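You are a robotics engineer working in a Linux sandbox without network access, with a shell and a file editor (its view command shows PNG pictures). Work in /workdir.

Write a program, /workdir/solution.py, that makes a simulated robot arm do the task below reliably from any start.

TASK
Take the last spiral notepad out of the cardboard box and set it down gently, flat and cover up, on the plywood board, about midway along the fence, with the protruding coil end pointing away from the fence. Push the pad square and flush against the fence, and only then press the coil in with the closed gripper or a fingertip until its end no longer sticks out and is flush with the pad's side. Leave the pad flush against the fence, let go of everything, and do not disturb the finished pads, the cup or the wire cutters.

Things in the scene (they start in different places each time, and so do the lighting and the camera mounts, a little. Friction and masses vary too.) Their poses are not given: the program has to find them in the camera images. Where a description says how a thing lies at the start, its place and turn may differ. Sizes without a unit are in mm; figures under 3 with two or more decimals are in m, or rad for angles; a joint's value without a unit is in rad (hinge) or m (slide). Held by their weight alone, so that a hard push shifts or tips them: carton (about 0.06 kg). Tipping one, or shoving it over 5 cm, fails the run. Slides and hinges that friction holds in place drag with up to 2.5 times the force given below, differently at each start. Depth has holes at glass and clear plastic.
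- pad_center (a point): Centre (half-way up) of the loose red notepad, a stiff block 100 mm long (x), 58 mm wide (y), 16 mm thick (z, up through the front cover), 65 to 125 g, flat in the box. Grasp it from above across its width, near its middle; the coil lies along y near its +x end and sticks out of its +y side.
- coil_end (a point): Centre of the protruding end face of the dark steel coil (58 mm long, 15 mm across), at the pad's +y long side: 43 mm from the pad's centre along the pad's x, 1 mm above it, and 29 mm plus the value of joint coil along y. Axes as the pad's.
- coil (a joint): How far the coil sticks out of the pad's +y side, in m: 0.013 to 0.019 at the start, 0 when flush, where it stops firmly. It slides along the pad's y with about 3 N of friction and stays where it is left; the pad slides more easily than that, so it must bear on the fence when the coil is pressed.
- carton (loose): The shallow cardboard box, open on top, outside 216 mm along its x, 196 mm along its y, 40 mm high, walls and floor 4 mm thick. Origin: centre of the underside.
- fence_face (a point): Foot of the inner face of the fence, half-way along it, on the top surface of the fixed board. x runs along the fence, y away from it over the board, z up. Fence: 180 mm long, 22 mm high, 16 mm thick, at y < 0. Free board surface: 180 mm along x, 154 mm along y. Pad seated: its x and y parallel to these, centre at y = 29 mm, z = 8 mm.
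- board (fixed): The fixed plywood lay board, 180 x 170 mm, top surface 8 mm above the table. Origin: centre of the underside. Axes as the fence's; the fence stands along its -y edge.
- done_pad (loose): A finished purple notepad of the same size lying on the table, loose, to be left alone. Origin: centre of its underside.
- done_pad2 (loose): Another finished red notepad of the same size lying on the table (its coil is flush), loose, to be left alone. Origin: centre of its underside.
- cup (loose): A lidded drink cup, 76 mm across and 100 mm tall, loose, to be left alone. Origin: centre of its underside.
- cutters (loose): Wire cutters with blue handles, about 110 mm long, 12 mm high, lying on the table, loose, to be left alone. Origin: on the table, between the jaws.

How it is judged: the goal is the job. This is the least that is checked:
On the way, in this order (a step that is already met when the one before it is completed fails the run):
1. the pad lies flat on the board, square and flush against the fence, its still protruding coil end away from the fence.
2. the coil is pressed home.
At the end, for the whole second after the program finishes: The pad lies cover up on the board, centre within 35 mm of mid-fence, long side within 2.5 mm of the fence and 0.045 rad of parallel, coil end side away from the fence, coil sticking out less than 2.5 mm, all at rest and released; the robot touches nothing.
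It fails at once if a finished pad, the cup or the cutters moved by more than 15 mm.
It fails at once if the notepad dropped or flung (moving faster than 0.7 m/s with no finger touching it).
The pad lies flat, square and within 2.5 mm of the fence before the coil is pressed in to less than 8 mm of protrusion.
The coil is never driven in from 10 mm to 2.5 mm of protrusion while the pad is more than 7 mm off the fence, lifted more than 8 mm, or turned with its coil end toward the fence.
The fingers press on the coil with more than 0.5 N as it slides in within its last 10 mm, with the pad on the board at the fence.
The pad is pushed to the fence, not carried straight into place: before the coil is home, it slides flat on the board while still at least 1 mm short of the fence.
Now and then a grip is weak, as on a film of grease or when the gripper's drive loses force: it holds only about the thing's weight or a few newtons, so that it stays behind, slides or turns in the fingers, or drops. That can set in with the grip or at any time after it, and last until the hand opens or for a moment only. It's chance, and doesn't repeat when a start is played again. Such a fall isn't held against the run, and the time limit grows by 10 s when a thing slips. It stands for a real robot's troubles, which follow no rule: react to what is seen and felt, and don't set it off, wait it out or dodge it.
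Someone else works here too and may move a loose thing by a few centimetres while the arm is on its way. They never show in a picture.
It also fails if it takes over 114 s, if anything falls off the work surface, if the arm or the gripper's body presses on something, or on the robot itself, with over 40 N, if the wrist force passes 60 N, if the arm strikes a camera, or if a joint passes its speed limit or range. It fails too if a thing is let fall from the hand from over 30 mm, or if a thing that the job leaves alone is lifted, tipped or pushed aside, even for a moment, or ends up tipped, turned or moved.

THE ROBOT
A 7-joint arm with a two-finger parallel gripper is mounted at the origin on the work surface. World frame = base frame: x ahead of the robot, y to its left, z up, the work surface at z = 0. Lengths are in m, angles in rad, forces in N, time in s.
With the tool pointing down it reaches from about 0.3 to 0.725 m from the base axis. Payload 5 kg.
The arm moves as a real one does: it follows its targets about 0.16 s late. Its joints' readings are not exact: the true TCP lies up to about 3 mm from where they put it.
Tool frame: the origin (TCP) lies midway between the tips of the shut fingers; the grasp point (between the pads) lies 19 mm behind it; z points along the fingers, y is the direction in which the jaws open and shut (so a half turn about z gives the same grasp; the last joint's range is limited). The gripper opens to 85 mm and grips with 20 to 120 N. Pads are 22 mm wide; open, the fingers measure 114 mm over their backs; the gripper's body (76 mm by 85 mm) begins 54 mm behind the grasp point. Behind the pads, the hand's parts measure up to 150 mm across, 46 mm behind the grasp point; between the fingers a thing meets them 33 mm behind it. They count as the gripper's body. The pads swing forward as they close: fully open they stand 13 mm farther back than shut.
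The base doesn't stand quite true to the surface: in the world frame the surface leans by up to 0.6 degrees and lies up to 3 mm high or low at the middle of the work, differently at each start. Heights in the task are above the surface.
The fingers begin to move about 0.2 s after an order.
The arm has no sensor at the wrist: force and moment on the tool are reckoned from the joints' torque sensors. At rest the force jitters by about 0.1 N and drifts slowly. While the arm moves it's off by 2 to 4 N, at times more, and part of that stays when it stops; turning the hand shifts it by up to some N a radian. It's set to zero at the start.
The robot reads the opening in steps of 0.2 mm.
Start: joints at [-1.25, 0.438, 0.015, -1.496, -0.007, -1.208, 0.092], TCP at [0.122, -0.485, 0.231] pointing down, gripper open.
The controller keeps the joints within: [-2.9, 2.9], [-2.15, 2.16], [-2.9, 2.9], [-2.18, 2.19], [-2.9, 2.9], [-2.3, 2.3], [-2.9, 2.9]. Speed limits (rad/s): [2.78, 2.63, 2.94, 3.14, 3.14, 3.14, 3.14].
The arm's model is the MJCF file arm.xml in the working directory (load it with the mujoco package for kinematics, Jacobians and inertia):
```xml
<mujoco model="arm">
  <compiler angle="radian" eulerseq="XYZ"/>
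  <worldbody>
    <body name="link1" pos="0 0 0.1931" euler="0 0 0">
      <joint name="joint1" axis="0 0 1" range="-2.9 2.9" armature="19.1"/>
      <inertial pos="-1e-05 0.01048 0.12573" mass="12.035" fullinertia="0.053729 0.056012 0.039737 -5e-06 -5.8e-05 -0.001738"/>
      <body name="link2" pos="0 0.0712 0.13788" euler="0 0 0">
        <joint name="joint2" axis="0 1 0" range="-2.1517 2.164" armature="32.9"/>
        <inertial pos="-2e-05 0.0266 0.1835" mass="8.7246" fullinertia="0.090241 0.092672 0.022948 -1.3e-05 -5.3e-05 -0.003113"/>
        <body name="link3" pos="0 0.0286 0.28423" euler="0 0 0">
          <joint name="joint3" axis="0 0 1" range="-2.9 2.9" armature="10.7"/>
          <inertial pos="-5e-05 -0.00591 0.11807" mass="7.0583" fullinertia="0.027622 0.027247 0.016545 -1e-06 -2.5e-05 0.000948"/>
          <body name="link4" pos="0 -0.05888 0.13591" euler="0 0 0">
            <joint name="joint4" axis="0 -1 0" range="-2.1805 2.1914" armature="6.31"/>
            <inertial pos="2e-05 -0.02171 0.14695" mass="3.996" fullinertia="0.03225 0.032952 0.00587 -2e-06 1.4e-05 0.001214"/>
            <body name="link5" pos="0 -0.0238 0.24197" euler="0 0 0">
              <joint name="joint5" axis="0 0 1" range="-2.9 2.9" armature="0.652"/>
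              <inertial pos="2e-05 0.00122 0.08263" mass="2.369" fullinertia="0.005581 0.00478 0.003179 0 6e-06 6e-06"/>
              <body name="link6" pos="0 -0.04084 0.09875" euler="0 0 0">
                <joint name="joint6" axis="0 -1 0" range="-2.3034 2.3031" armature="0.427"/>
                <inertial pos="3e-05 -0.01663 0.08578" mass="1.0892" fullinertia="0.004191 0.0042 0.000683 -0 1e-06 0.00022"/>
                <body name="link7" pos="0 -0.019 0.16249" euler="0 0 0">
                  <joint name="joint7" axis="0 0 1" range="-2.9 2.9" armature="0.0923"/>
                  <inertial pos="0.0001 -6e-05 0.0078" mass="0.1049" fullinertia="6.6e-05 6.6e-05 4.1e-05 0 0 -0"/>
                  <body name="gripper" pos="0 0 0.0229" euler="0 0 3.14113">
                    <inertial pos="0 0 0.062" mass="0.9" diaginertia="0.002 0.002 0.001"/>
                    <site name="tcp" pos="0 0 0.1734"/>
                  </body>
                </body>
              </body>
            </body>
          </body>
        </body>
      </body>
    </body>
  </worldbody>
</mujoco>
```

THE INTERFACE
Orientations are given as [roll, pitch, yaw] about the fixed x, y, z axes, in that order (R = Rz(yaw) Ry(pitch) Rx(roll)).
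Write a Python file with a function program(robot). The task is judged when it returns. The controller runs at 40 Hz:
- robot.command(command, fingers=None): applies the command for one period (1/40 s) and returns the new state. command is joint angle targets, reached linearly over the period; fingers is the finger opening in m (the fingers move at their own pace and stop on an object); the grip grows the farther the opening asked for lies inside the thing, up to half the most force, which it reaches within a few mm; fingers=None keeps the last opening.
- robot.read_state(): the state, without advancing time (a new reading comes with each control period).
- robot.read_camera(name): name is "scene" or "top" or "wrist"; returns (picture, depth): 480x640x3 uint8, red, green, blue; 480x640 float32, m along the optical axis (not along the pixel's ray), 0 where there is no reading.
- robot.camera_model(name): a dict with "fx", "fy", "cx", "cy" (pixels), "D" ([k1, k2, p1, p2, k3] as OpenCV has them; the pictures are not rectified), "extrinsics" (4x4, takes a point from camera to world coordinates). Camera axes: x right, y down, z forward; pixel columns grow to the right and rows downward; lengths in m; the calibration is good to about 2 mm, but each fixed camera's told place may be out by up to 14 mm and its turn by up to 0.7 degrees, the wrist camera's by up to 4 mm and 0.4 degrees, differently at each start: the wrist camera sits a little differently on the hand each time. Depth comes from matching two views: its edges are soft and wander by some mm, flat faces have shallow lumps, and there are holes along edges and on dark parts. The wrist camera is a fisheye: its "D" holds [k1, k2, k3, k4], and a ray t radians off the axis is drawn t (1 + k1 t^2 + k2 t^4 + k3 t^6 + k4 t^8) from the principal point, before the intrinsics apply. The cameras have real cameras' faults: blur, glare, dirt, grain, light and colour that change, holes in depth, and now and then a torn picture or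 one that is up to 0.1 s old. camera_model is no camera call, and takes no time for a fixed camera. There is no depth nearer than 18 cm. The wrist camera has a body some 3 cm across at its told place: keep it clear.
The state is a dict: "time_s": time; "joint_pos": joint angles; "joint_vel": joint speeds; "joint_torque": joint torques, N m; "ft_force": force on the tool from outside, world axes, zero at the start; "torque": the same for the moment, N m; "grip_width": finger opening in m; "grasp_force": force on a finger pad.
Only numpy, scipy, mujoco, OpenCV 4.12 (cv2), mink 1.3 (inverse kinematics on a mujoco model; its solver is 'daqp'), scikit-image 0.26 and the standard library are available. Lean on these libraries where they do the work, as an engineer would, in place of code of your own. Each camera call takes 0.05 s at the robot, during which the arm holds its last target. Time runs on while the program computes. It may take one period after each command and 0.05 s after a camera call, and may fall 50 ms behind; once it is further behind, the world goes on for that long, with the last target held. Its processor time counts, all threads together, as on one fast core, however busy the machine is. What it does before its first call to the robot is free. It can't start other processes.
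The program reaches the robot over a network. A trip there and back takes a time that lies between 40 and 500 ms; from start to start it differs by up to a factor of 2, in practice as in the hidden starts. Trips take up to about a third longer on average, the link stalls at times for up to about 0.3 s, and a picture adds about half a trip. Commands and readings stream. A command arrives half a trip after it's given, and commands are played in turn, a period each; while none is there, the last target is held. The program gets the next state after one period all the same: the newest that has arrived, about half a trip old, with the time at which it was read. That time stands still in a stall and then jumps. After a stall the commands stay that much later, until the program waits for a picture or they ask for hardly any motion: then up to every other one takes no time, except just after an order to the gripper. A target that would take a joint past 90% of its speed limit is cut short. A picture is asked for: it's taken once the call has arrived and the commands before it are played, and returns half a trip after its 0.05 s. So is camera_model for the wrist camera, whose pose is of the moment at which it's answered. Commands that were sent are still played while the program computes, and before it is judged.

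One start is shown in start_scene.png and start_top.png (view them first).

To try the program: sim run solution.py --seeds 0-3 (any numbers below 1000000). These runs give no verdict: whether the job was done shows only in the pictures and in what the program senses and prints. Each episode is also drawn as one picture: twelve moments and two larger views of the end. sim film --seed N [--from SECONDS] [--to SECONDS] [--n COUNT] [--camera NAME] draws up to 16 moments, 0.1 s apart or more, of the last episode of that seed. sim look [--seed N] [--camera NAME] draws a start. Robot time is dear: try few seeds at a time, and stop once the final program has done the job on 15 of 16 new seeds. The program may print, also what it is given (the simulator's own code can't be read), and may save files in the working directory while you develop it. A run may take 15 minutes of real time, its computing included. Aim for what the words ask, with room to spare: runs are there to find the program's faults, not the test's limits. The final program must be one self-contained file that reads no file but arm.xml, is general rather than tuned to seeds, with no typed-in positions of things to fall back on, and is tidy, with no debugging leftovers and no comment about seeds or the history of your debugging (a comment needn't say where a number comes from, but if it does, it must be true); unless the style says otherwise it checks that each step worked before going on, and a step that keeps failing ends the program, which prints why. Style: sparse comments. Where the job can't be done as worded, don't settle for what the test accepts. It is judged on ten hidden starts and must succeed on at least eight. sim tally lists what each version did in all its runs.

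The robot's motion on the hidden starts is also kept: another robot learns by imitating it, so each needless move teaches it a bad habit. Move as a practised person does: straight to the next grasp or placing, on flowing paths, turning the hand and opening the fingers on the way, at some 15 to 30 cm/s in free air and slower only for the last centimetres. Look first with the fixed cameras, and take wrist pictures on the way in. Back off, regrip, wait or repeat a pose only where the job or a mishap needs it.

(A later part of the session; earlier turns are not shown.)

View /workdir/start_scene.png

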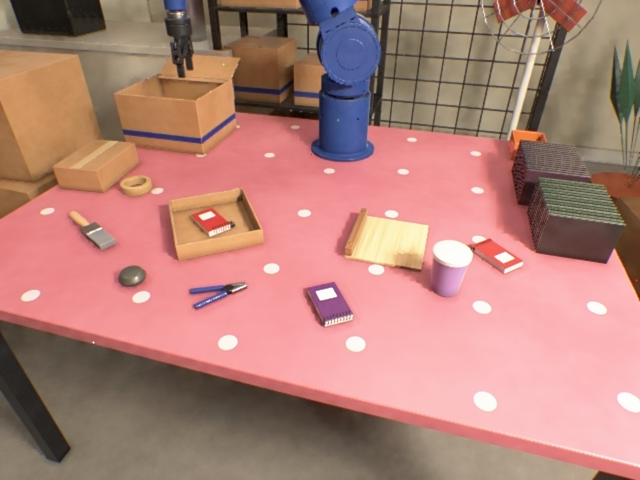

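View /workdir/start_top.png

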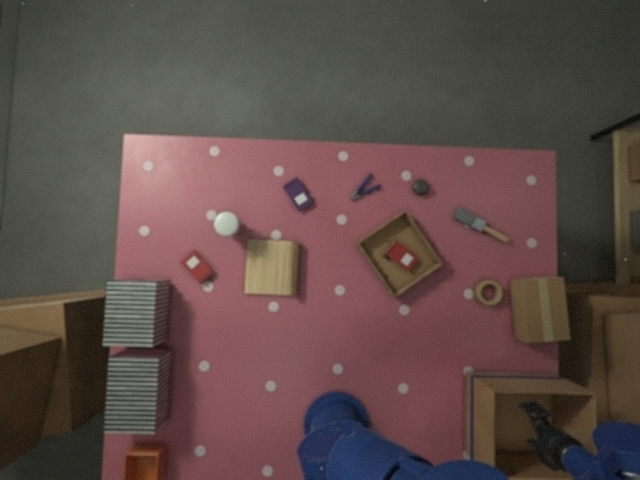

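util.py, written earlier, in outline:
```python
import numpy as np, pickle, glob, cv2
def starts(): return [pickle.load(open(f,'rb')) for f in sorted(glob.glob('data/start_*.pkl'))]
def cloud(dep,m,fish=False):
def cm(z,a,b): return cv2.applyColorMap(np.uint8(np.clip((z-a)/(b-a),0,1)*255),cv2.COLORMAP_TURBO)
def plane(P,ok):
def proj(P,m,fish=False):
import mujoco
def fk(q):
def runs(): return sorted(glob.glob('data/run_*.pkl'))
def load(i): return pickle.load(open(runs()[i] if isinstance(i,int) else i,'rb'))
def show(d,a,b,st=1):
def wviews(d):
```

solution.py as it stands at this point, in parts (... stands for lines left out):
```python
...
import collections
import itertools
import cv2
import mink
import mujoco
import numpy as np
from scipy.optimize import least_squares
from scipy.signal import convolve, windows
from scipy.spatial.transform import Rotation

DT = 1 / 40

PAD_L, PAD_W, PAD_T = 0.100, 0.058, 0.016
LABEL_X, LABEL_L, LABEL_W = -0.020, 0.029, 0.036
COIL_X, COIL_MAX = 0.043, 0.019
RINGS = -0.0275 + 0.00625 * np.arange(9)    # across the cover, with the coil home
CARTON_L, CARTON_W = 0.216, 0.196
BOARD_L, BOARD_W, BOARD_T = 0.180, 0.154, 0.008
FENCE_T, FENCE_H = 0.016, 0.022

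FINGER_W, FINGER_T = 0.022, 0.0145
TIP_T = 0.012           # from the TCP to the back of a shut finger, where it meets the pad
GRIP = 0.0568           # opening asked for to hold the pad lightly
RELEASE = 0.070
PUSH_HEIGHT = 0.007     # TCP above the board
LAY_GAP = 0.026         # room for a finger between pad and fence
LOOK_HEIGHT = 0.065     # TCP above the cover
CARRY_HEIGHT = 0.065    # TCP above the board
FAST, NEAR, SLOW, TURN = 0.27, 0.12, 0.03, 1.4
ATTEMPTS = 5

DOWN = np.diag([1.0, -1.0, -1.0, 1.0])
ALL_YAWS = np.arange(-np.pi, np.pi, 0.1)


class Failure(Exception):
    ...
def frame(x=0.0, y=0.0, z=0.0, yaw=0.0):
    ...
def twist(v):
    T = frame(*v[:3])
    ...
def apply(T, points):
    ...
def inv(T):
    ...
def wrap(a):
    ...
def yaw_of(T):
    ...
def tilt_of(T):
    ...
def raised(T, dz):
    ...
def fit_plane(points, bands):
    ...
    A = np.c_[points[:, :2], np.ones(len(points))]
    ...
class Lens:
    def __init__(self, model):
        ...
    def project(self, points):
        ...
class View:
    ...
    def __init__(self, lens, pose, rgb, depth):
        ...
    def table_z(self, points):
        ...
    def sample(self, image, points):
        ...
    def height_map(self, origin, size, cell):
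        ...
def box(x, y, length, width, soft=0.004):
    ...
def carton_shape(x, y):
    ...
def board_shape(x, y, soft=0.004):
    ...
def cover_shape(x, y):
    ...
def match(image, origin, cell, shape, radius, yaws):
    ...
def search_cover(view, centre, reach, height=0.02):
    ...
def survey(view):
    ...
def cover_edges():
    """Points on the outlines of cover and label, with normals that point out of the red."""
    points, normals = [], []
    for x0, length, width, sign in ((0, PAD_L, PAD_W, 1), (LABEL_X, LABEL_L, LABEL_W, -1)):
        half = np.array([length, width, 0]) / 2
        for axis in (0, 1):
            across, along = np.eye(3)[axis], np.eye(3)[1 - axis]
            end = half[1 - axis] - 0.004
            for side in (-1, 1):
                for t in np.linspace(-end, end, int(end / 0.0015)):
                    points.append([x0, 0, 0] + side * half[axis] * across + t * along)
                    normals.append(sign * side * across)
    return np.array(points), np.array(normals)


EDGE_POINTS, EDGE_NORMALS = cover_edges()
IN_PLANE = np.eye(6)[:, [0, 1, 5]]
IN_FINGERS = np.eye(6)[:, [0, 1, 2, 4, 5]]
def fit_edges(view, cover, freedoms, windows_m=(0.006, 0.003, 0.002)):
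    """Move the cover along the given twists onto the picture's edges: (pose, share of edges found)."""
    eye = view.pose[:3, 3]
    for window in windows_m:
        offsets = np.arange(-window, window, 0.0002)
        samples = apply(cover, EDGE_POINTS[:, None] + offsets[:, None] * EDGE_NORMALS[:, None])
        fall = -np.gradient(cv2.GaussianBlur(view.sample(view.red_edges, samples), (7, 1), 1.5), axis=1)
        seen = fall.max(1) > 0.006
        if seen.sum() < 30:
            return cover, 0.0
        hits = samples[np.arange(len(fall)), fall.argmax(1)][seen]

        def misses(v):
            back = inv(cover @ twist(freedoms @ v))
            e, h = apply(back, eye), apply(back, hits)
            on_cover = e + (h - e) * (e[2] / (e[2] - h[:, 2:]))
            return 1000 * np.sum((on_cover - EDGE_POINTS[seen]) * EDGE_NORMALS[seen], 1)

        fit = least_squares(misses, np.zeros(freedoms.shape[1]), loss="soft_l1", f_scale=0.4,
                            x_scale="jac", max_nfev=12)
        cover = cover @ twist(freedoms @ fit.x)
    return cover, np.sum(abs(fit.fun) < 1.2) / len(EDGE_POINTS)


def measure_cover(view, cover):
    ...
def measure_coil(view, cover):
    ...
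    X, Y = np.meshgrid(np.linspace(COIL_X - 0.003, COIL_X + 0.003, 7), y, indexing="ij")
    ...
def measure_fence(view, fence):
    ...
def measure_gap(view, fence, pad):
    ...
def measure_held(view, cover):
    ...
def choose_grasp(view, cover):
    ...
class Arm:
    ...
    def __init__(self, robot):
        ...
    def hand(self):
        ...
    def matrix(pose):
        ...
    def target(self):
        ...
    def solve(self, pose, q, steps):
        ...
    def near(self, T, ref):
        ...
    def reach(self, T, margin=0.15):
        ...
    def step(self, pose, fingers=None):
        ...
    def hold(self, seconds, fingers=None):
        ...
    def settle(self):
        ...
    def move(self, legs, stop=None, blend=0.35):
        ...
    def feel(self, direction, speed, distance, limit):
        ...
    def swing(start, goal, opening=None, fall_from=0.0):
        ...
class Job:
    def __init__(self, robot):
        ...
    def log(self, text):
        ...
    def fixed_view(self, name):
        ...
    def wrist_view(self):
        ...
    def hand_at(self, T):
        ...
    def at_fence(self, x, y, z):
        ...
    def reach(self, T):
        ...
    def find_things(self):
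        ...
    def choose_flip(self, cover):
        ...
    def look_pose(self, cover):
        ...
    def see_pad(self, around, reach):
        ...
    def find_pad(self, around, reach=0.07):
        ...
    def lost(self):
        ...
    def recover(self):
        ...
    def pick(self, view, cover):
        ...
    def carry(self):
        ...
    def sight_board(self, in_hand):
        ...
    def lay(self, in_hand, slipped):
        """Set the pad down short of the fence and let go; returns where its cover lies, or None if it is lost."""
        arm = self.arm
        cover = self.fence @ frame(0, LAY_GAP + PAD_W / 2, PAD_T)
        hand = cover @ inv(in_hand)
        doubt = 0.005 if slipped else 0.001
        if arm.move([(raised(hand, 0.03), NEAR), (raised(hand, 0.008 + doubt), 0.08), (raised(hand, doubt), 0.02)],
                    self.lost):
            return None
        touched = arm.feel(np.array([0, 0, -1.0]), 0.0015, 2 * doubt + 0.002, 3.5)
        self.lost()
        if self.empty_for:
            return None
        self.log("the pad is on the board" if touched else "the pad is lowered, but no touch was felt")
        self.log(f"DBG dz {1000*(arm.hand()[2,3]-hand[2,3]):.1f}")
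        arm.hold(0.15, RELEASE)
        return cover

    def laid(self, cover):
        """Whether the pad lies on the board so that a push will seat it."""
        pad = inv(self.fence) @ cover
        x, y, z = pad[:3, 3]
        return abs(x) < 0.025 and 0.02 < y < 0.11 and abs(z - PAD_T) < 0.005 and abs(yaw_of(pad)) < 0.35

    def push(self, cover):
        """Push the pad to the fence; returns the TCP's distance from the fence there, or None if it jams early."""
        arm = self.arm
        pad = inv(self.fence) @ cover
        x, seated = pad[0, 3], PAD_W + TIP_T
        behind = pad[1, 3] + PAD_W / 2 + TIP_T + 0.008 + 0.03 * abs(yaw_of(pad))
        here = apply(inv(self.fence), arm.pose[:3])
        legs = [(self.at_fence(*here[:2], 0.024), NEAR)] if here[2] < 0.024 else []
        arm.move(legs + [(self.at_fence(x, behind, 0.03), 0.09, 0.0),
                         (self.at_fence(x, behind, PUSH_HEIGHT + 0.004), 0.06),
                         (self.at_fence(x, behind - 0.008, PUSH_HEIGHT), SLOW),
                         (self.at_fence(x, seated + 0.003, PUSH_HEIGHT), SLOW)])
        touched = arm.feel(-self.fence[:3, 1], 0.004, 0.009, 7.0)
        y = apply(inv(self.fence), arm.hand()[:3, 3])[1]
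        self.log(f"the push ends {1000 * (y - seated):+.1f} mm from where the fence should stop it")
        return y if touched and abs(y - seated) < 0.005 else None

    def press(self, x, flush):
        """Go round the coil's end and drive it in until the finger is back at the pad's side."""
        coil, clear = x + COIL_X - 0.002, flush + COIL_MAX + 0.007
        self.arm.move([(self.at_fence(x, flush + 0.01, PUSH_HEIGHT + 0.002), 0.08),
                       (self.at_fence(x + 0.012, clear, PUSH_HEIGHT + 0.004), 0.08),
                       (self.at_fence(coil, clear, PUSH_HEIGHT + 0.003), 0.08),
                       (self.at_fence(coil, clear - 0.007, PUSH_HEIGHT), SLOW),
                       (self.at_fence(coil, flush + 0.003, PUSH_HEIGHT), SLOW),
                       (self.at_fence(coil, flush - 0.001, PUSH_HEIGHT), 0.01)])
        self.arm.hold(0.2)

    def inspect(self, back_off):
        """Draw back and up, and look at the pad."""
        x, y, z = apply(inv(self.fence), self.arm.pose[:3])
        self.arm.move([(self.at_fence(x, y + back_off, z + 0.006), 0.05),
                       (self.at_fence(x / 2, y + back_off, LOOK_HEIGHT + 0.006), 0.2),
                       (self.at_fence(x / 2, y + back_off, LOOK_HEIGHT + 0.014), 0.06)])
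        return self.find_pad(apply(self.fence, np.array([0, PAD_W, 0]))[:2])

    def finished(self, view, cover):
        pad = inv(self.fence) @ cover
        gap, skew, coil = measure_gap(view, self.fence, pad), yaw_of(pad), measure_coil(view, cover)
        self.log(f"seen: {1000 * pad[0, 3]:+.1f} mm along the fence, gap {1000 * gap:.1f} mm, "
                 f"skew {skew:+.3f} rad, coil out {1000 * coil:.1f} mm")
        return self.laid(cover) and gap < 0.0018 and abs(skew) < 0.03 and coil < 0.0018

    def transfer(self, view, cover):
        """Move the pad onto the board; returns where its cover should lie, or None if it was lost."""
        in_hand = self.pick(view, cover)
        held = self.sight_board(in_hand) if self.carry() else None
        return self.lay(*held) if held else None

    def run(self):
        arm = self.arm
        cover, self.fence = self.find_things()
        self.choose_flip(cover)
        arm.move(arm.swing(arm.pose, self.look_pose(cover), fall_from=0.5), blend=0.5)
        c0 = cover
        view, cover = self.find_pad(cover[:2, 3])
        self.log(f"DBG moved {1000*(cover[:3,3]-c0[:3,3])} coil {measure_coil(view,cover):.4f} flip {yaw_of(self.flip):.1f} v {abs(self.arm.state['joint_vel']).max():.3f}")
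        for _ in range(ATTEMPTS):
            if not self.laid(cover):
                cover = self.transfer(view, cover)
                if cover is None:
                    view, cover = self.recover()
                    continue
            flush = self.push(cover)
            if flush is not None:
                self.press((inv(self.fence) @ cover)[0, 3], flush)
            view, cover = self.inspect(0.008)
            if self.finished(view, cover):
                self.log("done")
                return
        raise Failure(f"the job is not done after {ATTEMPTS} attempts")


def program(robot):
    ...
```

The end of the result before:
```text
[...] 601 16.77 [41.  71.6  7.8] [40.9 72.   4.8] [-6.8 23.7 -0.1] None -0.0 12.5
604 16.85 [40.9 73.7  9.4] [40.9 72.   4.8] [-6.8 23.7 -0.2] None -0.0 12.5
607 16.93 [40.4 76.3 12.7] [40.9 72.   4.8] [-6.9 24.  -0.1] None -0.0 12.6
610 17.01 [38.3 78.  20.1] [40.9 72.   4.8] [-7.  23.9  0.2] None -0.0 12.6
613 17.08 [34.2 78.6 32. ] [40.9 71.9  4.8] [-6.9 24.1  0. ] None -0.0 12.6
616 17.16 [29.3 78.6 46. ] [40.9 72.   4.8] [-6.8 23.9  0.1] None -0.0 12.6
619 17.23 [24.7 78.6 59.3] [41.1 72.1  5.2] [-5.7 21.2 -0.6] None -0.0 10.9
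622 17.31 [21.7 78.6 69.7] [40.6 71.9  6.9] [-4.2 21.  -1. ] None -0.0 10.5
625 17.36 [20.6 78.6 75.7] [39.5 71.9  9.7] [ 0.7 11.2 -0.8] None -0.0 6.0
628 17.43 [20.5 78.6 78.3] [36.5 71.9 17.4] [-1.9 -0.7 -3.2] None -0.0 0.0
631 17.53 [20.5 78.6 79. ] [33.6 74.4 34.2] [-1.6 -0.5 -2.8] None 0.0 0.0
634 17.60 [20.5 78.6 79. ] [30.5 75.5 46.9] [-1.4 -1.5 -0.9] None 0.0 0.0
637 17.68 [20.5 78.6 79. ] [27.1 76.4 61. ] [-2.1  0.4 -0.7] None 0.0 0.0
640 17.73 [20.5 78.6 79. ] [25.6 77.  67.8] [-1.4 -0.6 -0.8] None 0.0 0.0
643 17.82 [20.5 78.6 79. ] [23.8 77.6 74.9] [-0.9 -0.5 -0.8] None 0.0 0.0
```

```bash
cd /workdir; python - <<'E'
s=open('solution.py').read()
s=s.replace("RINGS = -0.0275","RINGS = -0.0267").replace("PUSH_HEIGHT = 0.007 ","PUSH_HEIGHT = 0.0075")
s=s.replace('''(self.at_fence(x, flush + 0.01, PUSH_HEIGHT + 0.002), 0.08),''','''(self.at_fence(x, flush + 0.009, PUSH_HEIGHT), SLOW),''')
s=s.replace('''(self.at_fence(x + 0.012, clear, PUSH_HEIGHT + 0.004), 0.08),
                       (self.at_fence(coil, clear, PUSH_HEIGHT + 0.003), 0.08),''','''(self.at_fence(x + 0.012, clear, PUSH_HEIGHT + 0.002), 0.08),
                       (self.at_fence(coil, clear, PUSH_HEIGHT + 0.002), 0.08),''')
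s=s.replace("flush - 0.001,","flush - 0.0006,")
a=s.index("    def inspect");b=s.index("    def finished")
s=s[:a]+'''    def inspect(self):
        """Draw straight back until the finger is off the pad, then rise and look."""
        x, y, z = apply(inv(self.fence), self.arm.pose[:3])
        self.arm.move([(self.at_fence(x, y + 0.011, z), SLOW),
                       (self.at_fence(x, y + 0.018, z + 0.015), NEAR),
                       (self.at_fence(x, y + 0.018, LOOK_HEIGHT + 0.006), 0.2),
                       (self.at_fence(x, y + 0.018, LOOK_HEIGHT + 0.014), 0.06)])
        return self.find_pad(apply(self.fence, np.array([0, PAD_W, 0]))[:2])

'''+s[b:]
s=s.replace("self.inspect(0.008)","self.inspect()").replace("gap < 0.0018 and abs(skew) < 0.03 and coil < 0.0018","gap < 0.002 and abs(skew) < 0.03 and coil < 0.002")
open('solution.py','w').write(s)
E
cat solution.py rec.py > dev.py; sim run dev.py --seeds 3-8
```

```text
seed 3: ran (21.82 s, 0.34 s of it while the program computed)
  peaks (forces smoothed over 0.04 s; joint_speed as a share of its limit): {'wrist_N': 21.72, 'joint_speed': 0.45}
  printed:
      4.2 s  DBG moved [ 0.6  8.8 -3.1] coil 0.0168 flip 0.0 v 0.004
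      9.5 s  DBG held [0.3 0.1 0. ] 0.000 v 0.010
     11.4 s  the pad is on the board
     11.4 s  DBG dz 0.9
     15.7 s  the push ends -1.4 mm from where the fence should stop it
     20.3 s  seen: +1.2 mm along the fence, gap 0.6 mm, skew -0.022 rad, coil out 1.3 mm
     20.3 s  done
    data/run_1799216737679684165.pkl
seed 4: ran (22.99 s, 0.16 s of it while the program computed)
  peaks (forces smoothed over 0.04 s; joint_speed as a share of its limit): {'wrist_N': 20.92, 'joint_speed': 0.26}
  printed:
      5.8 s  DBG moved [10.8 -1.9 -0.5] coil 0.0183 flip 3.1 v 0.001
     10.8 s  DBG held [-1.   0.2  0. ] 0.000 v 0.010
     12.9 s  the pad is on the board
     12.9 s  DBG dz 1.3
     16.6 s  the push ends +2.3 mm from where the fence should stop it
     21.5 s  seen: +3.2 mm along the fence, gap 0.4 mm, skew -0.007 rad, coil out 1.0 mm
     21.5 s  done
    data/run_1799216738626426815.pkl
seed 5: ran (29.89 s, 0.41 s of it while the program computed)
  peaks (forces smoothed over 0.04 s; joint_speed as a share of its limit): {'wrist_N': 29.0, 'joint_speed': 0.21}
  printed:
      3.9 s  DBG moved [ 6.7 -0.3 -6.4] coil 0.0198 flip 0.0 v 0.008
      9.1 s  DBG held [-0.6 -1.   0. ] 0.000 v 0.004
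     12.3 s  the pad is on the board
     12.3 s  DBG dz -1.3
     16.2 s  the push ends +1.0 mm from where the fence should stop it
     20.8 s  seen: +4.7 mm along the fence, gap 3.2 mm, skew -0.058 rad, coil out 0.5 mm
     23.6 s  the push ends +1.1 mm from where the fence should stop it
     28.3 s  seen: +9.0 mm along the fence, gap 1.0 mm, skew -0.019 rad, coil out 0.5 mm
     28.3 s  done
    data/run_1799216746584292233.pkl
seed 6: ran (52.97 s, 0.64 s of it while the program computed)
  peaks (forces smoothed over 0.04 s; joint_speed as a share of its limit): {'wrist_N': 30.34, 'joint_speed': 0.26}
  printed:
      5.7 s  DBG moved [3.3 6.6 6.6] coil 0.0195 flip 0.0 v 0.004
     10.9 s  DBG held [-0.9 -1.1 -1.2] 0.007 v 0.001
     16.7 s  the pad is on the board
     16.7 s  DBG dz -0.6
     22.4 s  the push ends -5.1 mm from where the fence should stop it
     24.5 s  seen: +1.4 mm along the fence, gap 0.2 mm, skew -0.001 rad, coil out 19.3 mm
     29.1 s  the push ends -5.1 mm from where the fence should stop it
     31.2 s  seen: +1.5 mm along the fence, gap 0.3 mm, skew -0.002 rad, coil out 19.3 mm
     35.8 s  the push ends -5.1 mm from where the fence should stop it
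     37.9 s  seen: +1.4 mm along the fence, gap 0.2 mm, skew -0.003 rad, coil out 19.3 mm
     42.5 s  the push ends -5.1 mm from where the fence should stop it
     44.8 s  seen: +1.4 mm along the fence, gap 0.1 mm, skew +0.000 rad, coil out 19.3 mm
     49.3 s  the push ends -5.1 mm from where the fence should stop it
     51.4 s  seen: +1.5 mm along the fence, gap 0.2 mm, skew -0.000 rad, coil out 19.3 mm
    Stopped: the job is not done after 5 attempts
    data/run_1799216766556364344.pkl
seed 7: ran (21.87 s, 0.37 s of it while the program computed)
  peaks (forces smoothed over 0.04 s; joint_speed as a share of its limit): {'wrist_N': 27.4, 'joint_speed': 0.32}
  printed:
      4.5 s  DBG moved [1.5 4.1 0.4] coil 0.0158 flip 0.0 v 0.004
      9.3 s  DBG held [-0.2  1.3  0. ] 0.000 v 0.002
     11.7 s  the pad is on the board
     11.7 s  DBG dz 0.3
     15.7 s  the push ends -0.5 mm from where the fence should stop it
     20.4 s  seen: -0.8 mm along the fence, gap -0.1 mm, skew -0.007 rad, coil out 1.0 mm
     20.4 s  done
    data/run_1799216763850985596.pkl
seed 8: ran (24.17 s, 0.65 s of it while the program computed)
  peaks (forces smoothed over 0.04 s; joint_speed as a share of its limit): {'wrist_N': 20.21, 'joint_speed': 0.25}
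  printed:
      6.5 s  DBG moved [2.1 7.4 0.6] coil 0.0143 flip 3.1 v 0.002
     12.0 s  DBG held [ 0.7 -1.6  0.2] 0.121 v 0.003
     14.0 s  the pad is on the board
     14.0 s  DBG dz 6.3
     17.8 s  the push ends +1.3 mm from where the fence should stop it
     22.6 s  seen: -0.6 mm along the fence, gap 0.5 mm, skew +0.018 rad, coil out 0.0 mm
     22.6 s  done
    data/run_1799216767644900468.pkl
seed 3 drawn, picture: /workdir/pics/film_27_3.png
seed 4 drawn, picture: /workdir/pics/film_27_4.png
seed 5 drawn, picture: /workdir/pics/film_27_5.png
seed 6 drawn, picture: /workdir/pics/film_27_6.png
seed 7 drawn, picture: /workdir/pics/film_27_7.png
seed 8 drawn, picture: /workdir/pics/film_27_8.png
6 run
```

```bash
cd /workdir; python -c "
from util import *
d=load('data/run_1799216746584292233.pkl');c=[p[4] for p in d['pics']];print(c);showf(d,c[2]+130,c[3],4)
d=load('data/run_1799216767644900468.pkl');c=[p[4] for p in d['pics']];print(c);show(d,c[1]+50,c[2],6)
R=[]
for f in ('1799216767644900468','1799216766556364344','1799216746584292233'):
  W=list(wviews(load('data/run_%s.pkl'%f)));R.append(np.hstack([cv2.resize(w[0][150:360,180:460,::-1],(640,480),interpolation=cv2.INTER_CUBIC) for w in W[:3]]))
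cv2.imwrite('m.png',np.vstack(R))
"
```

View /workdir/m.png

```text
[0, 106, 296, 747, 1028]
426 12.41 [ 1.9 55.9 -2.2] [ 1.5 56.  -1.8] [-0.3 -2.4  5.5] 0.07 57.7 14.9
430 12.50 [ 1.9 55.9 -2.2] [ 1.5 56.  -1.9] [-0.3 -2.1  7.2] None 57.7 15.0
434 12.61 [ 1.9 55.9 -0.4] [ 1.5 56.  -1.9] [-0.6 -2.1  9.4] None 57.7 15.0
438 12.70 [ 1.9 56.   7.2] [ 1.7 56.2 -1.9] [-1.  -4.2 11.2] None 57.9 15.0
442 12.80 [ 1.8 56.8 17.7] [ 1.6 56.1 -2.1] [-0.6 -4.   0. ] None 60.2 0.0
446 12.91 [ 1.6 61.6 23.9] [ 1.5 56.  -2.4] [-0.1 -3.4 -0.4] 0.0 70.0 0.0
450 12.98 [ 1.3 69.9 25.7] [ 1.5 56.  -2.4] [ 0.  -3.2  0.2] 0.0 70.0 0.0
454 13.11 [ 0.9 78.8 26.8] [ 0.3 54.8 -1.3] [-0.5 -4.1 -1.9] 0.0 70.0 0.0
458 13.21 [ 0.6 87.8 27.9] [-1.9 52.9  6.3] [ 0.3 -4.  -0.5] 0.0 70.0 0.0
462 13.30 [ 0.2 96.5 28.9] [ 0.9 57.3 17.7] [ 0.2 -3.1  0.6] 0.0 70.0 0.0
466 13.38 [ -0.  102.9  28. ] [ 3.3 64.9 25.4] [-0.7 -4.  -1.4] None 60.7 0.0
470 13.50 [ -0.1 104.9  23.5] [ 4.2 77.5 32.9] [-0.7 -3.1  0.1] None 43.1 0.0
474 13.61 [ -0.1 104.9  17.6] [ 2.5 87.  32.5] [-0.1 -3.6  0.9] None 26.7 0.0
478 13.70 [ -0.1 104.3  12.7] [ 1.  93.9 30.1] [-0.7 -2.8 -0.7] None 13.0 0.0
482 13.81 [ -0.1 102.3  10.2] [  0.4 101.   27.4] [ 0.6 -2.1 -0.4] None 0.2 0.0
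486 13.91 [-0.1 99.6  8.8] [ -0.2 103.8  23.7] [-0.  -3.1  1.2] None 0.0 0.0
490 13.98 [-0.1 96.8  7.8] [ -1.4 102.9  20.2] [-0.2 -3.5  1.8] None 0.0 0.0
494 14.11 [-0.1 93.9  7.5] [ -0.4 103.9  15.4] [-0.8 -3.1  0.1] None 0.0 0.0
498 14.21 [-0.1 90.9  7.5] [  0.3 104.6  12.9] [ 0.4 -2.5  0.9] None 0.0 0.0
502 14.31 [-0.1 87.9  7.5] [ -1.9 102.1   9. ] [ 0.1 -2.5 -1.1] None 0.0 0.0
506 14.41 [-0.1 84.9  7.5] [-2.9 98.1  5.3] [-0.6 -2.4  0.7] None -0.0 0.0
510 14.51 [-0.1 81.9  7.5] [-2.5 93.6  2.9] [-0.4 -2.6  0.1] None -0.0 0.2
514 14.61 [-0.1 78.9  7.5] [-1.5 90.2  3.8] [-0.4 -1.6 -1.1] None -0.0 0.1
518 14.71 [-0.1 76.1  7.5] [-0.3 87.7  6.1] [-0.4 -4.2 -0.1] None -0.0 0.1
522 14.80 [-0.1 74.3  7.5] [ 0.2 85.4  7.5] [-0.8 -3.4  0.9] None -0.0 0.1
526 14.91 [-0.1 74.   7.5] [ 0.3 82.3  7.8] [-0.6 -2.8  1.2] None -0.0 0.1
530 15.00 [-0.1 73.6  7.5] [ 0.2 79.6  7.6] [-1.1 -3.   2.5] None -0.0 0.7
534 15.11 [-0.1 73.2  7.5] [ 0.2 76.5  7.6] [-1.3 -2.7  0.8] None -0.0 0.5
538 15.21 [-0.1 72.8  7.5] [ 0.2 74.3  7.7] [-1.8 -3.  -0.1] None -0.0 0.1
542 15.26 [-0.1 72.4  7.5] [ 0.3 73.8  7.8] [-1.8 -2.6  0.1] None -0.0 0.1
546 15.40 [-0.1 72.1  7.5] [ 0.3 73.4  7.6] [-1.1 -2.2  0.5] None -0.0 0.4
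550 15.51 [-0.1 71.7  7.5] [ 0.3 73.2  7.6] [-1.  -1.9  1.6] None -0.0 0.8
554 15.61 [-0.1 71.3  7.5] [ 0.2 72.8  7.6] [-1.  -2.   0.7] None -0.0 0.5
558 15.71 [-0.1 70.9  7.5] [ 0.2 72.4  7.6] [-1.4 -2.1  1.1] None -0.0 0.7
562 15.81 [-0.1 70.5  7.5] [ 0.2 72.2  7.6] [-2.3  0.4  1.5] None -0.0 1.7
566 15.91 [-0.1 70.1  7.5] [ 0.1 72.2  7.6] [-0.8 -0.5  1.5] None -0.0 1.3
570 16.01 [-0.1 69.7  7.5] [-0.  72.2  7.6] [-0.2  0.4  1.9] None -0.0 2.0
574 16.11 [-0.1 69.3  7.5] [ 0.  72.   7.7] [-1.1  3.6  1.2] None -0.0 3.2
578 16.21 [-0.1 69.   7.5] [ 0.  72.   7.7] [-0.3  4.1  1. ] None -0.0 3.6
582 16.31 [-0.1 69.3  7.5] [ 0.  71.9  7.7] [-0.2  5.7  0.3] None -0.0 4.2
586 16.39 [-0.1 70.8  7.5] [ 0.1 71.9  7.7] [-0.   6.8  0. ] None -0.0 4.7
590 16.51 [-0.1 73.5  7.5] [ 0.1 71.8  7.8] [0.5 8.4 0. ] None -0.0 5.4
594 16.61 [-0.1 76.6  7.5] [ 0.  71.7  7.8] [ 0.5  9.5 -0. ] None -0.0 5.9
598 16.71 [ 0.3 79.8  7.6] [ 0.  71.7  7.8] [ 0.5  9.7 -0. ] None -0.0 5.7
602 16.79 [ 2.6 84.6  8. ] [ 0.  71.7  7.8] [0.7 9.5 0.3] None -0.0 5.7
606 16.88 [ 6.9 90.8  8.7] [ 0.4 72.   8.1] [-2.5  2.7 -0.8] None -0.0 2.7
610 17.01 [12.2 96.   9.3] [ 2.6 74.1 11. ] [-1.1 -3.5  0.6] None 0.0 0.0
614 17.10 [19.2 97.9  9.5] [ 3.8 77.8 12. ] [-0.5 -3.9  0.9] None 0.0 0.0
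618 17.21 [27.1 98.   9.5] [ 4.  83.3 10.6] [-0.8 -2.  -1.1] None 0.0 0.0
622 17.31 [34.8 97.9  9.5] [ 6.5 89.7  9.5] [-1.2 -2.7 -0. ] None 0.0 0.0
626 17.40 [39.7 96.8  9.2] [10.7 94.8  9.5] [-0.3 -3.9 -0.2] None 0.0 0.0
630 17.51 [40.9 94.3  8.5] [15.9 99.9  9.6] [-0.4 -2.6 -1.4] None 0.0 0.0
634 17.61 [40.9 91.4  7.8] [ 21.8 102.6   9.8] [-1.7 -2.4 -0.8] None 0.0 0.0
638 17.71 [40.9 88.4  7.5] [ 29.3 103.    9.7] [-0.7 -3.1  0.1] None 0.0 0.0
642 17.81 [40.9 85.4  7.5] [ 35.5 101.2   8.7] [-1.  -3.1 -0.4] None 0.0 0.0
646 17.91 [40.9 82.4  7.5] [38.6 97.5  7.5] [ 0.7 -3.   0.1] None 0.0 0.0
650 18.01 [40.9 79.4  7.5] [39.8 93.8  6.6] [ 0.9 -2.5 -0.5] None 0.0 0.0
654 18.11 [40.9 76.6  7.5] [38.  88.7  3.5] [ 0.9 -0.2  3.4] None -0.0 2.0
658 18.19 [40.9 74.6  7.5] [37.9 86.2  3.5] [-1.5  0.3  0.5] None -0.0 1.9
662 18.29 [40.9 73.5  7.5] [38.7 83.8  5.4] [-0.9  1.3  0.4] None -0.0 1.9
666 18.41 [40.9 72.5  7.5] [39.8 81.   7.2] [-1.1  1.1  0.2] None -0.0 1.9
670 18.50 [40.9 71.7  7.5] [40.  78.4  7.5] [-1.   0.7 -0.1] None -0.0 1.9
674 18.58 [40.9 71.4  7.5] [40.1 76.3  7.4] [-1.   1.5  0.3] None -0.0 1.9
678 18.69 [40.9 71.4  7.5] [40.2 74.7  7.3] [-1.7  0.7  0.2] None -0.0 1.9
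682 18.81 [40.9 71.4  7.5] [40.3 73.6  7.2] [-0.8  0.4 -0.1] None -0.0 1.9
686 18.90 [40.9 71.4  7.5] [40.2 73.   7.2] [-0.9  3.1  0.4] None -0.0 3.1
690 19.01 [40.9 71.6  7.5] [40.4 72.8  7.4] [-1.9  4.3  0.7] None -0.0 3.8
694 19.11 [40.9 73.1  7.5] [40.4 72.8  7.5] [-1.7  4.2  0.7] None -0.0 3.8
698 19.20 [40.9 75.9  7.5] [40.3 72.9  7.4] [-2.1  4.4  0.9] None -0.0 3.8
702 19.31 [40.9 78.9  7.6] [40.4 72.8  7.4] [-2.1  4.5  0.9] None -0.0 3.8
706 19.41 [40.9 82.3  9.5] [40.4 72.9  7.5] [-2.1  4.4  0.9] None -0.0 3.8
710 19.51 [40.9 86.3 17.5] [40.4 72.8  7.4] [-2.1  4.4  0.8] None -0.0 3.8
714 19.61 [40.9 88.9 32.4] [42.  74.1  8.8] [-0.1 -3.5  0.3] None -0.0 0.0
718 19.70 [40.9 89.4 51.4] [44.3 76.4 11.9] [ 0.4 -2.8  1. ] None 0.0 0.0
722 19.81 [40.9 89.4 67.7] [44.6 79.8 13.4] [ 0.3 -3.4  0.1] None 0.0 0.0
726 19.91 [40.9 89.4 76.2] [42.2 83.2 16.8] [ 0.2 -3.7 -0.9] None 0.0 0.0
730 20.01 [40.9 89.4 78.7] [39.4 85.8 23.7] [ 0.7 -3.5 -1.5] None 0.0 0.0
734 20.08 [40.9 89.4 79. ] [38.3 86.5 33.3] [-0.3 -3.2 -1.1] None 0.0 0.0
738 20.21 [40.9 89.4 79. ] [39.4 88.  55.4] [-0.5 -3.6 -0.1] None 0.0 0.0
742 20.31 [40.9 89.4 79. ] [40.9 89.3 69.9] [-1.4 -2.8  0.7] None 0.0 0.0
746 20.41 [40.9 89.4 79. ] [41.3 89.7 76.7] [-0.1 -3.6  0.4] None 0.0 0.0
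[0, 196, 391, 780]
246 7.81 [545.3 334.4   4.1] [547.8 335.5  22.7] [-0.5  2.   0.4] 0.0568 75.9 0.0
252 7.97 [545.3 334.4   4.1] [546.1 334.2  11.3] [-1.4  2.   0.7] 0.0568 75.9 0.0
258 8.10 [545.3 334.4   4.1] [546.  334.2   7.2] [-2.3  1.2  1. ] None 75.9 0.0
264 8.24 [545.3 334.4   8.9] [545.9 334.1   5. ] [-0.7  1.8 -0.4] None 75.9 0.0
270 8.39 [545.3 334.4  25.1] [545.8 334.    4.7] [-1.   1.6 -0.4] None 67.9 0.0
276 8.57 [545.2 333.9  43. ] [545.9 334.1   4.8] [-5.9  1.  19.7] None 57.4 26.6
282 8.72 [544.6 318.4  60.2] [545.9 334.    4.8] [-5.7  1.  19.6] None 57.4 26.6
288 8.85 [543.  281.8  71.6] [544.5 333.2   6.2] [-0.7  3.2 -2.2] None 57.2 26.8
294 9.02 [541.3 241.6  73. ] [541.6 331.1  24.4] [-1.   1.7 -3.1] None 57.2 26.8
300 9.15 [539.5 201.1  73. ] [543.7 334.2  46.1] [-1.3  3.5 -1.8] None 57.2 26.8
306 9.32 [537.8 160.7  73. ] [542.2 311.4  66.4] [-2.   3.3 -1.4] None 57.2 26.8
312 9.47 [536.1 120.2  73. ] [540.5 271.4  74.2] [-1.7  3.3 -1.7] None 57.2 26.8
318 9.62 [534.3  79.8  73. ] [539.1 231.1  75.5] [-2.   4.8 -1.1] None 57.2 26.8
324 9.77 [532.6  39.3  73. ] [537.2 191.   75.1] [-2.3  5.   0. ] None 57.2 26.8
330 9.91 [530.9  -1.2  73. ] [536.7 152.1  74.7] [-2.1  5.2 -0.9] None 57.2 26.8
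336 10.07 [529.1 -41.6  73. ] [535.  106.8  73.9] [-3.   7.5  0.3] None 57.2 26.8
342 10.22 [527.4 -82.1  73. ] [533.4  64.5  74.1] [-2.6  7.  -1.8] None 57.2 26.8
348 10.37 [ 525.7 -122.6   73. ] [533.2  26.9  76.9] [-2.6  7.9 -0.8] None 57.2 26.8
354 10.53 [ 523.9 -162.9   73. ] [531.2 -16.2  78.4] [-2.1  8.8 -2. ] None 57.2 26.8
360 10.68 [ 522.6 -193.5   73. ] [529.6 -59.5  77.4] [-0.9 10.1 -2. ] None 57.2 26.8
366 10.83 [ 522.2 -203.7   73. ] [ 528.2 -100.    77.4] [ 0.1  9.3 -0.7] None 57.2 26.8
372 10.98 [ 522.1 -205.    73. ] [ 526.5 -140.6   77.6] [ 0.1 12.  -1.1] None 57.2 26.8
378 11.02 [ 522.1 -205.    73. ] [ 526.1 -149.6   77.6] [ 0.6 11.6 -0.3] None 57.2 26.8
384 11.28 [ 522.1 -205.    73. ] [ 522.4 -199.7   76.1] [-0.1 11.7 -1.6] None 57.2 26.8
390 11.43 [ 522.1 -205.    73. ] [ 522.3 -203.1   73.6] [ 0.4 12.3 -2.1] None 57.2 26.8
```

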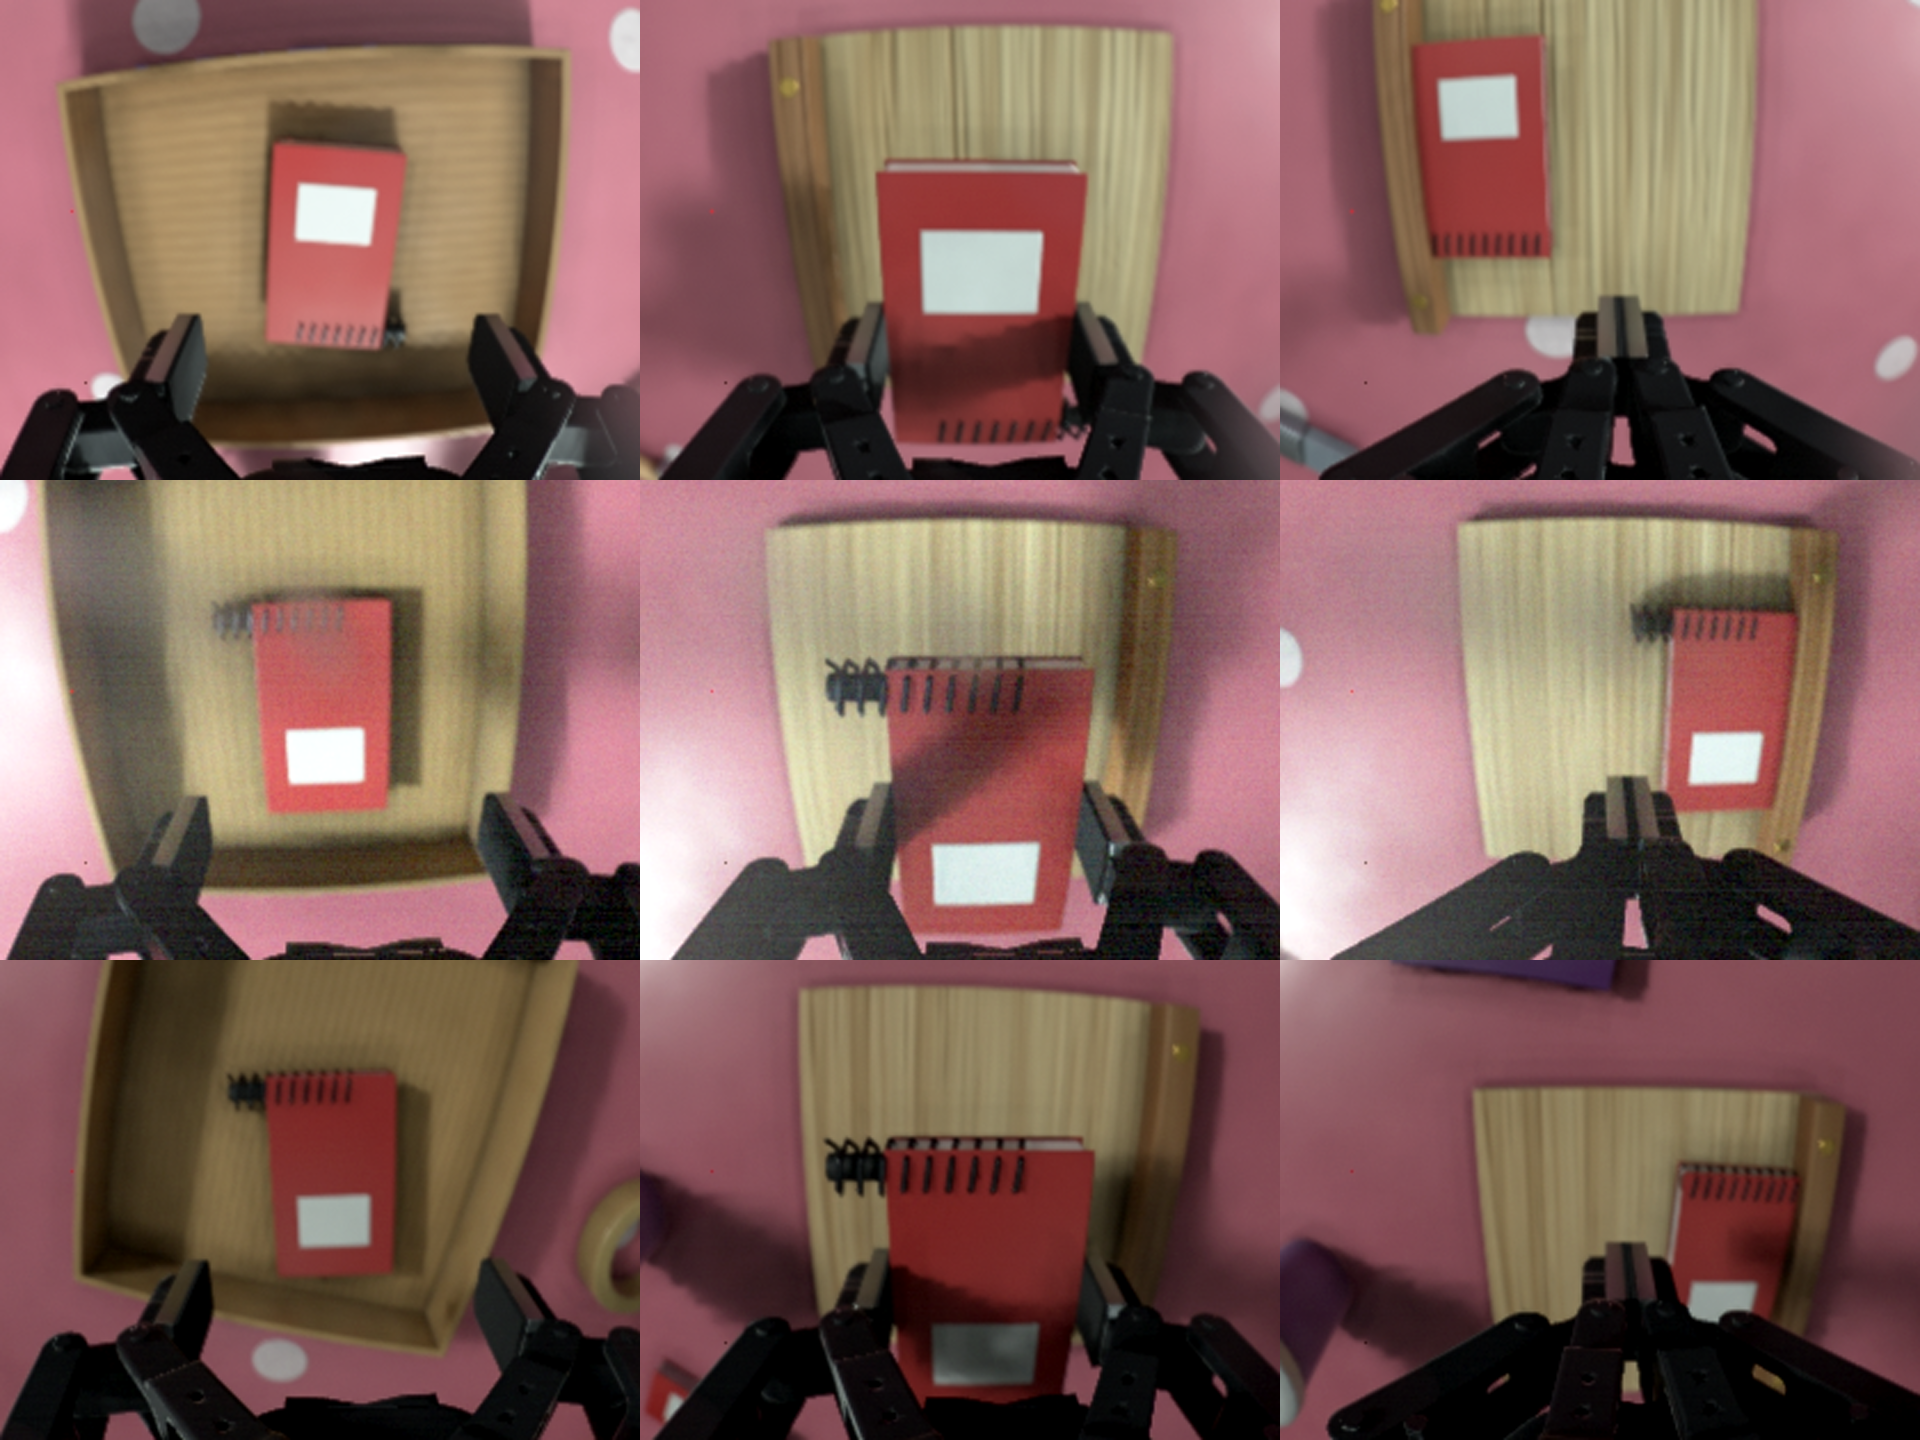

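```bash
cd /workdir; cat > probe.py <<'E'

def press(self,x,flush):
    A=self.arm;Y=lambda:apply(inv(self.fence),A.hand()[:3,3])*1e3
    A.move([(self.at_fence(x,.082,.0075),.02),(self.at_fence(x,.082,.004),.02)]);A.hold(.6)
    A.feel(np.array([0,0,-1.]),.0015,.01,4);z0=Y()[2]/1e3;print('board',Y())
    y=.076
    for h in (2,4,6,8,10,12):
        z=z0+h/1e3
        A.move([(self.at_fence(x,y+.002,z+.001),.02),(self.at_fence(x,y,z),.005)]);A.hold(.6);f=A.state['ft_force']
        A.feel(-self.fence[:3,1],.003,.015,7);p=Y();A.hold(.6);print(h,p,Y(),self.fence[:3,:3].T@(A.state['ft_force']-f))
        y=p[1]/1e3+.003
        A.move([(self.at_fence(x,y+.002,z),.01)])
    raise Failure('probe')
Job.press=press
E
cat solution.py probe.py > dev.py; sim run dev.py --seeds 7
```

```text
seed 7: ran (57.76 s, 0.19 s of it while the program computed)
  peaks (forces smoothed over 0.04 s; joint_speed as a share of its limit): {'wrist_N': 56.38, 'joint_speed': 0.32}
  printed:
      4.4 s  DBG moved [1.5 4.1 0.3] coil 0.0158 flip 0.0 v 0.004
      9.2 s  DBG held [-0.4  1.3  0. ] 0.000 v 0.002
     11.2 s  the pad is on the board
     11.2 s  DBG dz 0.7
     15.4 s  the push ends -0.4 mm from where the fence should stop it
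    board [-0.  82.8 -1. ]
    2 [ 0.2 80.2 -1.1] [ 0.2 80.1 -1.1] [-7.5 16.2 13.5]
    4 [-0.3 81.9 -1. ] [-0.3 81.7 -1. ] [-4.  17.7  5.6]
    6 [-0.7 83.5 -1. ] [-0.6 83.2 -1. ] [-5.  16.8  7.4]
    8 [ 0.4 72.3  7.3] [ 0.4 72.3  7.3] [-0.9 -1.3 -1. ]
    10 [-0.3 64.8  8.8] [-0.2 64.6  8.8] [-2.9 13.5  7.8]
    12 [ 0.2 64.8 11.4] [ 0.2 64.5 11.3] [-4.4 17.2  1.4]
    Stopped: probe
seed 7 drawn, picture: /workdir/pics/film_28_7.png
1 run
```

```bash
cd /workdir; python - <<'E'
s=open('solution.py').read()
s=s.replace("TIP_T = 0.012           # from the TCP to the back of a shut finger, where it meets the pad\n","SEATED = PAD_W + FINGER_W / 2   # TCP from the fence, with the side of the fingers on a seated pad\n")
s=s.replace("0.27, 0.12, 0.03, 1.4","0.27, 0.12, 0.03, 1.6")
a=s.index("    def push(self");b=s.index("    def finished")
s=s[:a]+'''    def push(self, cover):
        """Push the pad to the fence with the flat side of the shut fingers; False if it does not seat."""
        arm = self.arm
        pad = inv(self.fence) @ cover
        x = pad[0, 3]
        behind = pad[1, 3] + PAD_W / 2 + FINGER_W / 2 + 0.009 + 0.03 * abs(yaw_of(pad))
        options = []
        for yaw in (np.pi / 2, -np.pi / 2):
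            self.flip = frame(yaw=yaw)
            pose = arm.reach(self.at_fence(x, behind, 0.028), margin=0.3)
            if pose is not None:
                options.append((abs(pose[3] - arm.pose[3]) + 3 * abs(pose[6]) + 0.1 * yaw, yaw, pose))
        if not options:
            raise Failure("the arm cannot reach behind the pad")
        _, yaw, over = min(options, key=lambda option: option[0])
        self.flip = frame(yaw=yaw)
        up = arm.pose.copy()
        up[2] = max(up[2], over[2] - 0.002)
        arm.move([(up, NEAR), (over, NEAR, 0.0),
                  (self.at_fence(x, behind, PUSH_HEIGHT + 0.005), 0.06),
                  (self.at_fence(x, behind - 0.008, PUSH_HEIGHT), SLOW),
                  (self.at_fence(x, SEATED + 0.003, PUSH_HEIGHT), SLOW)])
        self.seated = self.bear_on_pad()
        self.log("the pad is against the fence" if self.seated else "the pad does not stop at the fence")
        return self.seated is not None

    def bear_on_pad(self):
        """Creep toward the fence to a firm stop; returns the TCP's distance from it, or None if that is wrong."""
        touched = self.arm.feel(-self.fence[:3, 1], 0.003, 0.008, 6.0)
        y = apply(inv(self.fence), self.arm.hand()[:3, 3])[1]
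        self.log(f"DBG {touched} {1000 * (y - SEATED):+.1f}")
        return y if touched and abs(y - SEATED) < 0.0045 else None

    def press(self, x):
        """Go round the coil's end and drive it in until the fingers are back at the pad's side.

        The fingers drift toward the pad's middle: friction the other way would lever it off the fence.
        """
        coil, flush = x + COIL_X, self.seated
        clear = flush + COIL_MAX + 0.008
        self.arm.move([(self.at_fence(x, flush + 0.009, PUSH_HEIGHT), SLOW),
                       (self.at_fence(x + 0.014, clear, PUSH_HEIGHT + 0.002), 0.08),
                       (self.at_fence(coil + 0.005, clear, PUSH_HEIGHT + 0.002), 0.08),
                       (self.at_fence(coil + 0.003, clear - 0.007, PUSH_HEIGHT), SLOW),
                       (self.at_fence(coil - 0.003, flush + 0.001, PUSH_HEIGHT), 0.025)])
        self.log("the coil is home" if self.bear_on_pad() else "the coil does not stop at the pad's side")

    def inspect(self):
        """Draw back until the fingers are off the pad, then rise and look."""
        x, y, z = apply(inv(self.fence), self.arm.pose[:3])
        look_y = 0.06 - 0.055 * self.flip[1, 0]
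        self.arm.move([(self.at_fence(x - 0.007, y + 0.011, z + 0.001), SLOW),
                       (self.at_fence(x - 0.01, y + 0.016, z + 0.03), NEAR),
                       (self.at_fence(0.01, look_y, LOOK_HEIGHT + 0.012), 0.2),
                       (self.at_fence(0.01, look_y, LOOK_HEIGHT + 0.02), 0.06)])
        return self.find_pad(apply(self.fence, np.array([0, PAD_W, 0]))[:2])

'''+s[b:]
s=s.replace('''            flush = self.push(cover)
            if flush is not None:
                self.press((inv(self.fence) @ cover)[0, 3], flush)
''','''            if self.push(cover):
                self.press((inv(self.fence) @ cover)[0, 3])
''')
s=s.replace('''        hits = samples[np.arange(len(fall)), fall.argmax(1)][seen]
''','''        peaks = (fall >= np.roll(fall, -1, 1)) & (fall > 0.6 * fall.max(1, keepdims=True))
        hits = samples[np.arange(len(fall)), peaks.argmax(1)][seen]
''')
s=s.replace('''    return np.array(points), np.array(normals)''','''    points, normals = np.array(points), np.array(normals)
    clear_of_rings = points[:, 0] < COIL_X - 0.007
    return points[clear_of_rings], normals[clear_of_rings]''')
s=s.replace("doubt = 0.005 if slipped else 0.001","doubt = 0.004 if slipped else 0.0013")
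open('solution.py','w').write(s)
E
cat > t10.py <<'E'
from util import *
import solution as S, sys
from scipy.spatial.transform import Rotation
for k in range(int(sys.argv[1]),len(runs())):
  d=load(k);W=list(wviews(d));L=S.Lens(W[0][2])
  Vs=[S.View(L,w[2]['extrinsics'],*w[:2]) for w in W[:2]]
  sc,c=S.search_cover(Vs[0],W[0][3][:2,3],.07);c=S.measure_cover(Vs[0],c)
  i=[j for j,l in enumerate(d['log']) if l[1]==S.GRIP or l[1]==.0565][0]
  ih=S.inv(fk(d['log'][i][0]))@c;c=W[1][3]@ih
  o=''
  for F in (S.IN_PLANE,S.IN_FINGERS):
    c6,sh=S.fit_edges(Vs[1],c,F);e=S.inv(c)@c6;o+=' | %.2f %s %s'%(sh,(e[:3,3]*1e3).round(1),Rotation.from_matrix(e[:3,:3]).as_rotvec().round(3))
  print(k,o)
E
python t10.py 5
```

```text
5  | 0.95 [-0.2 -1.2  0. ] [-0.    -0.    -0.001] | 0.99 [-2.7 -1.4 -1.6] [-0.    -0.023  0.003]
6  | 0.89 [-0.   0.8  0. ] [-0.    -0.    -0.001] | 0.83 [ 0.3  1.  -1.9] [ 0.     0.012 -0.   ]
7  | 0.86 [-1.   2.6  0. ] [0. 0. 0.] | 0.85 [-1.5  2.5 -0.7] [-0.     0.002  0.002]
8  | 0.94 [-0.2 -0.2  0. ] [ 0.   -0.   -0.01] | 0.92 [-1.5 -0.2 -0.9] [-0.    -0.007 -0.007]
9  | 0.92 [-0.1 -0.   0. ] [-0.     0.    -0.009] | 0.91 [-1.5 -0.1 -1.3] [-0.     0.007 -0.008]
10  | 0.98 [-0.4  0.   0. ] [-0.    -0.     0.002] | 1.00 [ 0.2  0.1 -2.3] [-0.     0.006  0.002]
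11  | 0.67 [-1.5 -0.9  0. ] [ 0.    -0.    -0.006] | 0.69 [-3. -1. -1.] [ 0.    -0.047 -0.005]
12  | 1.00 [-0.7  1.3  0. ] [0. 0. 0.] | 0.99 [-2.4  1.2 -1.8] [ 0.    -0.003  0.002]
13  | 0.85 [-0.5 -1.1  0. ] [-0.    -0.    -0.004] | 0.84 [-3.1 -1.2 -2.1] [-0.    -0.025  0.003]
14  | 0.93 [-0.  -1.2  0. ] [-0.     0.     0.001] | 0.95 [ 0.4 -1.1 -2.4] [-0.     0.019  0.002]
```

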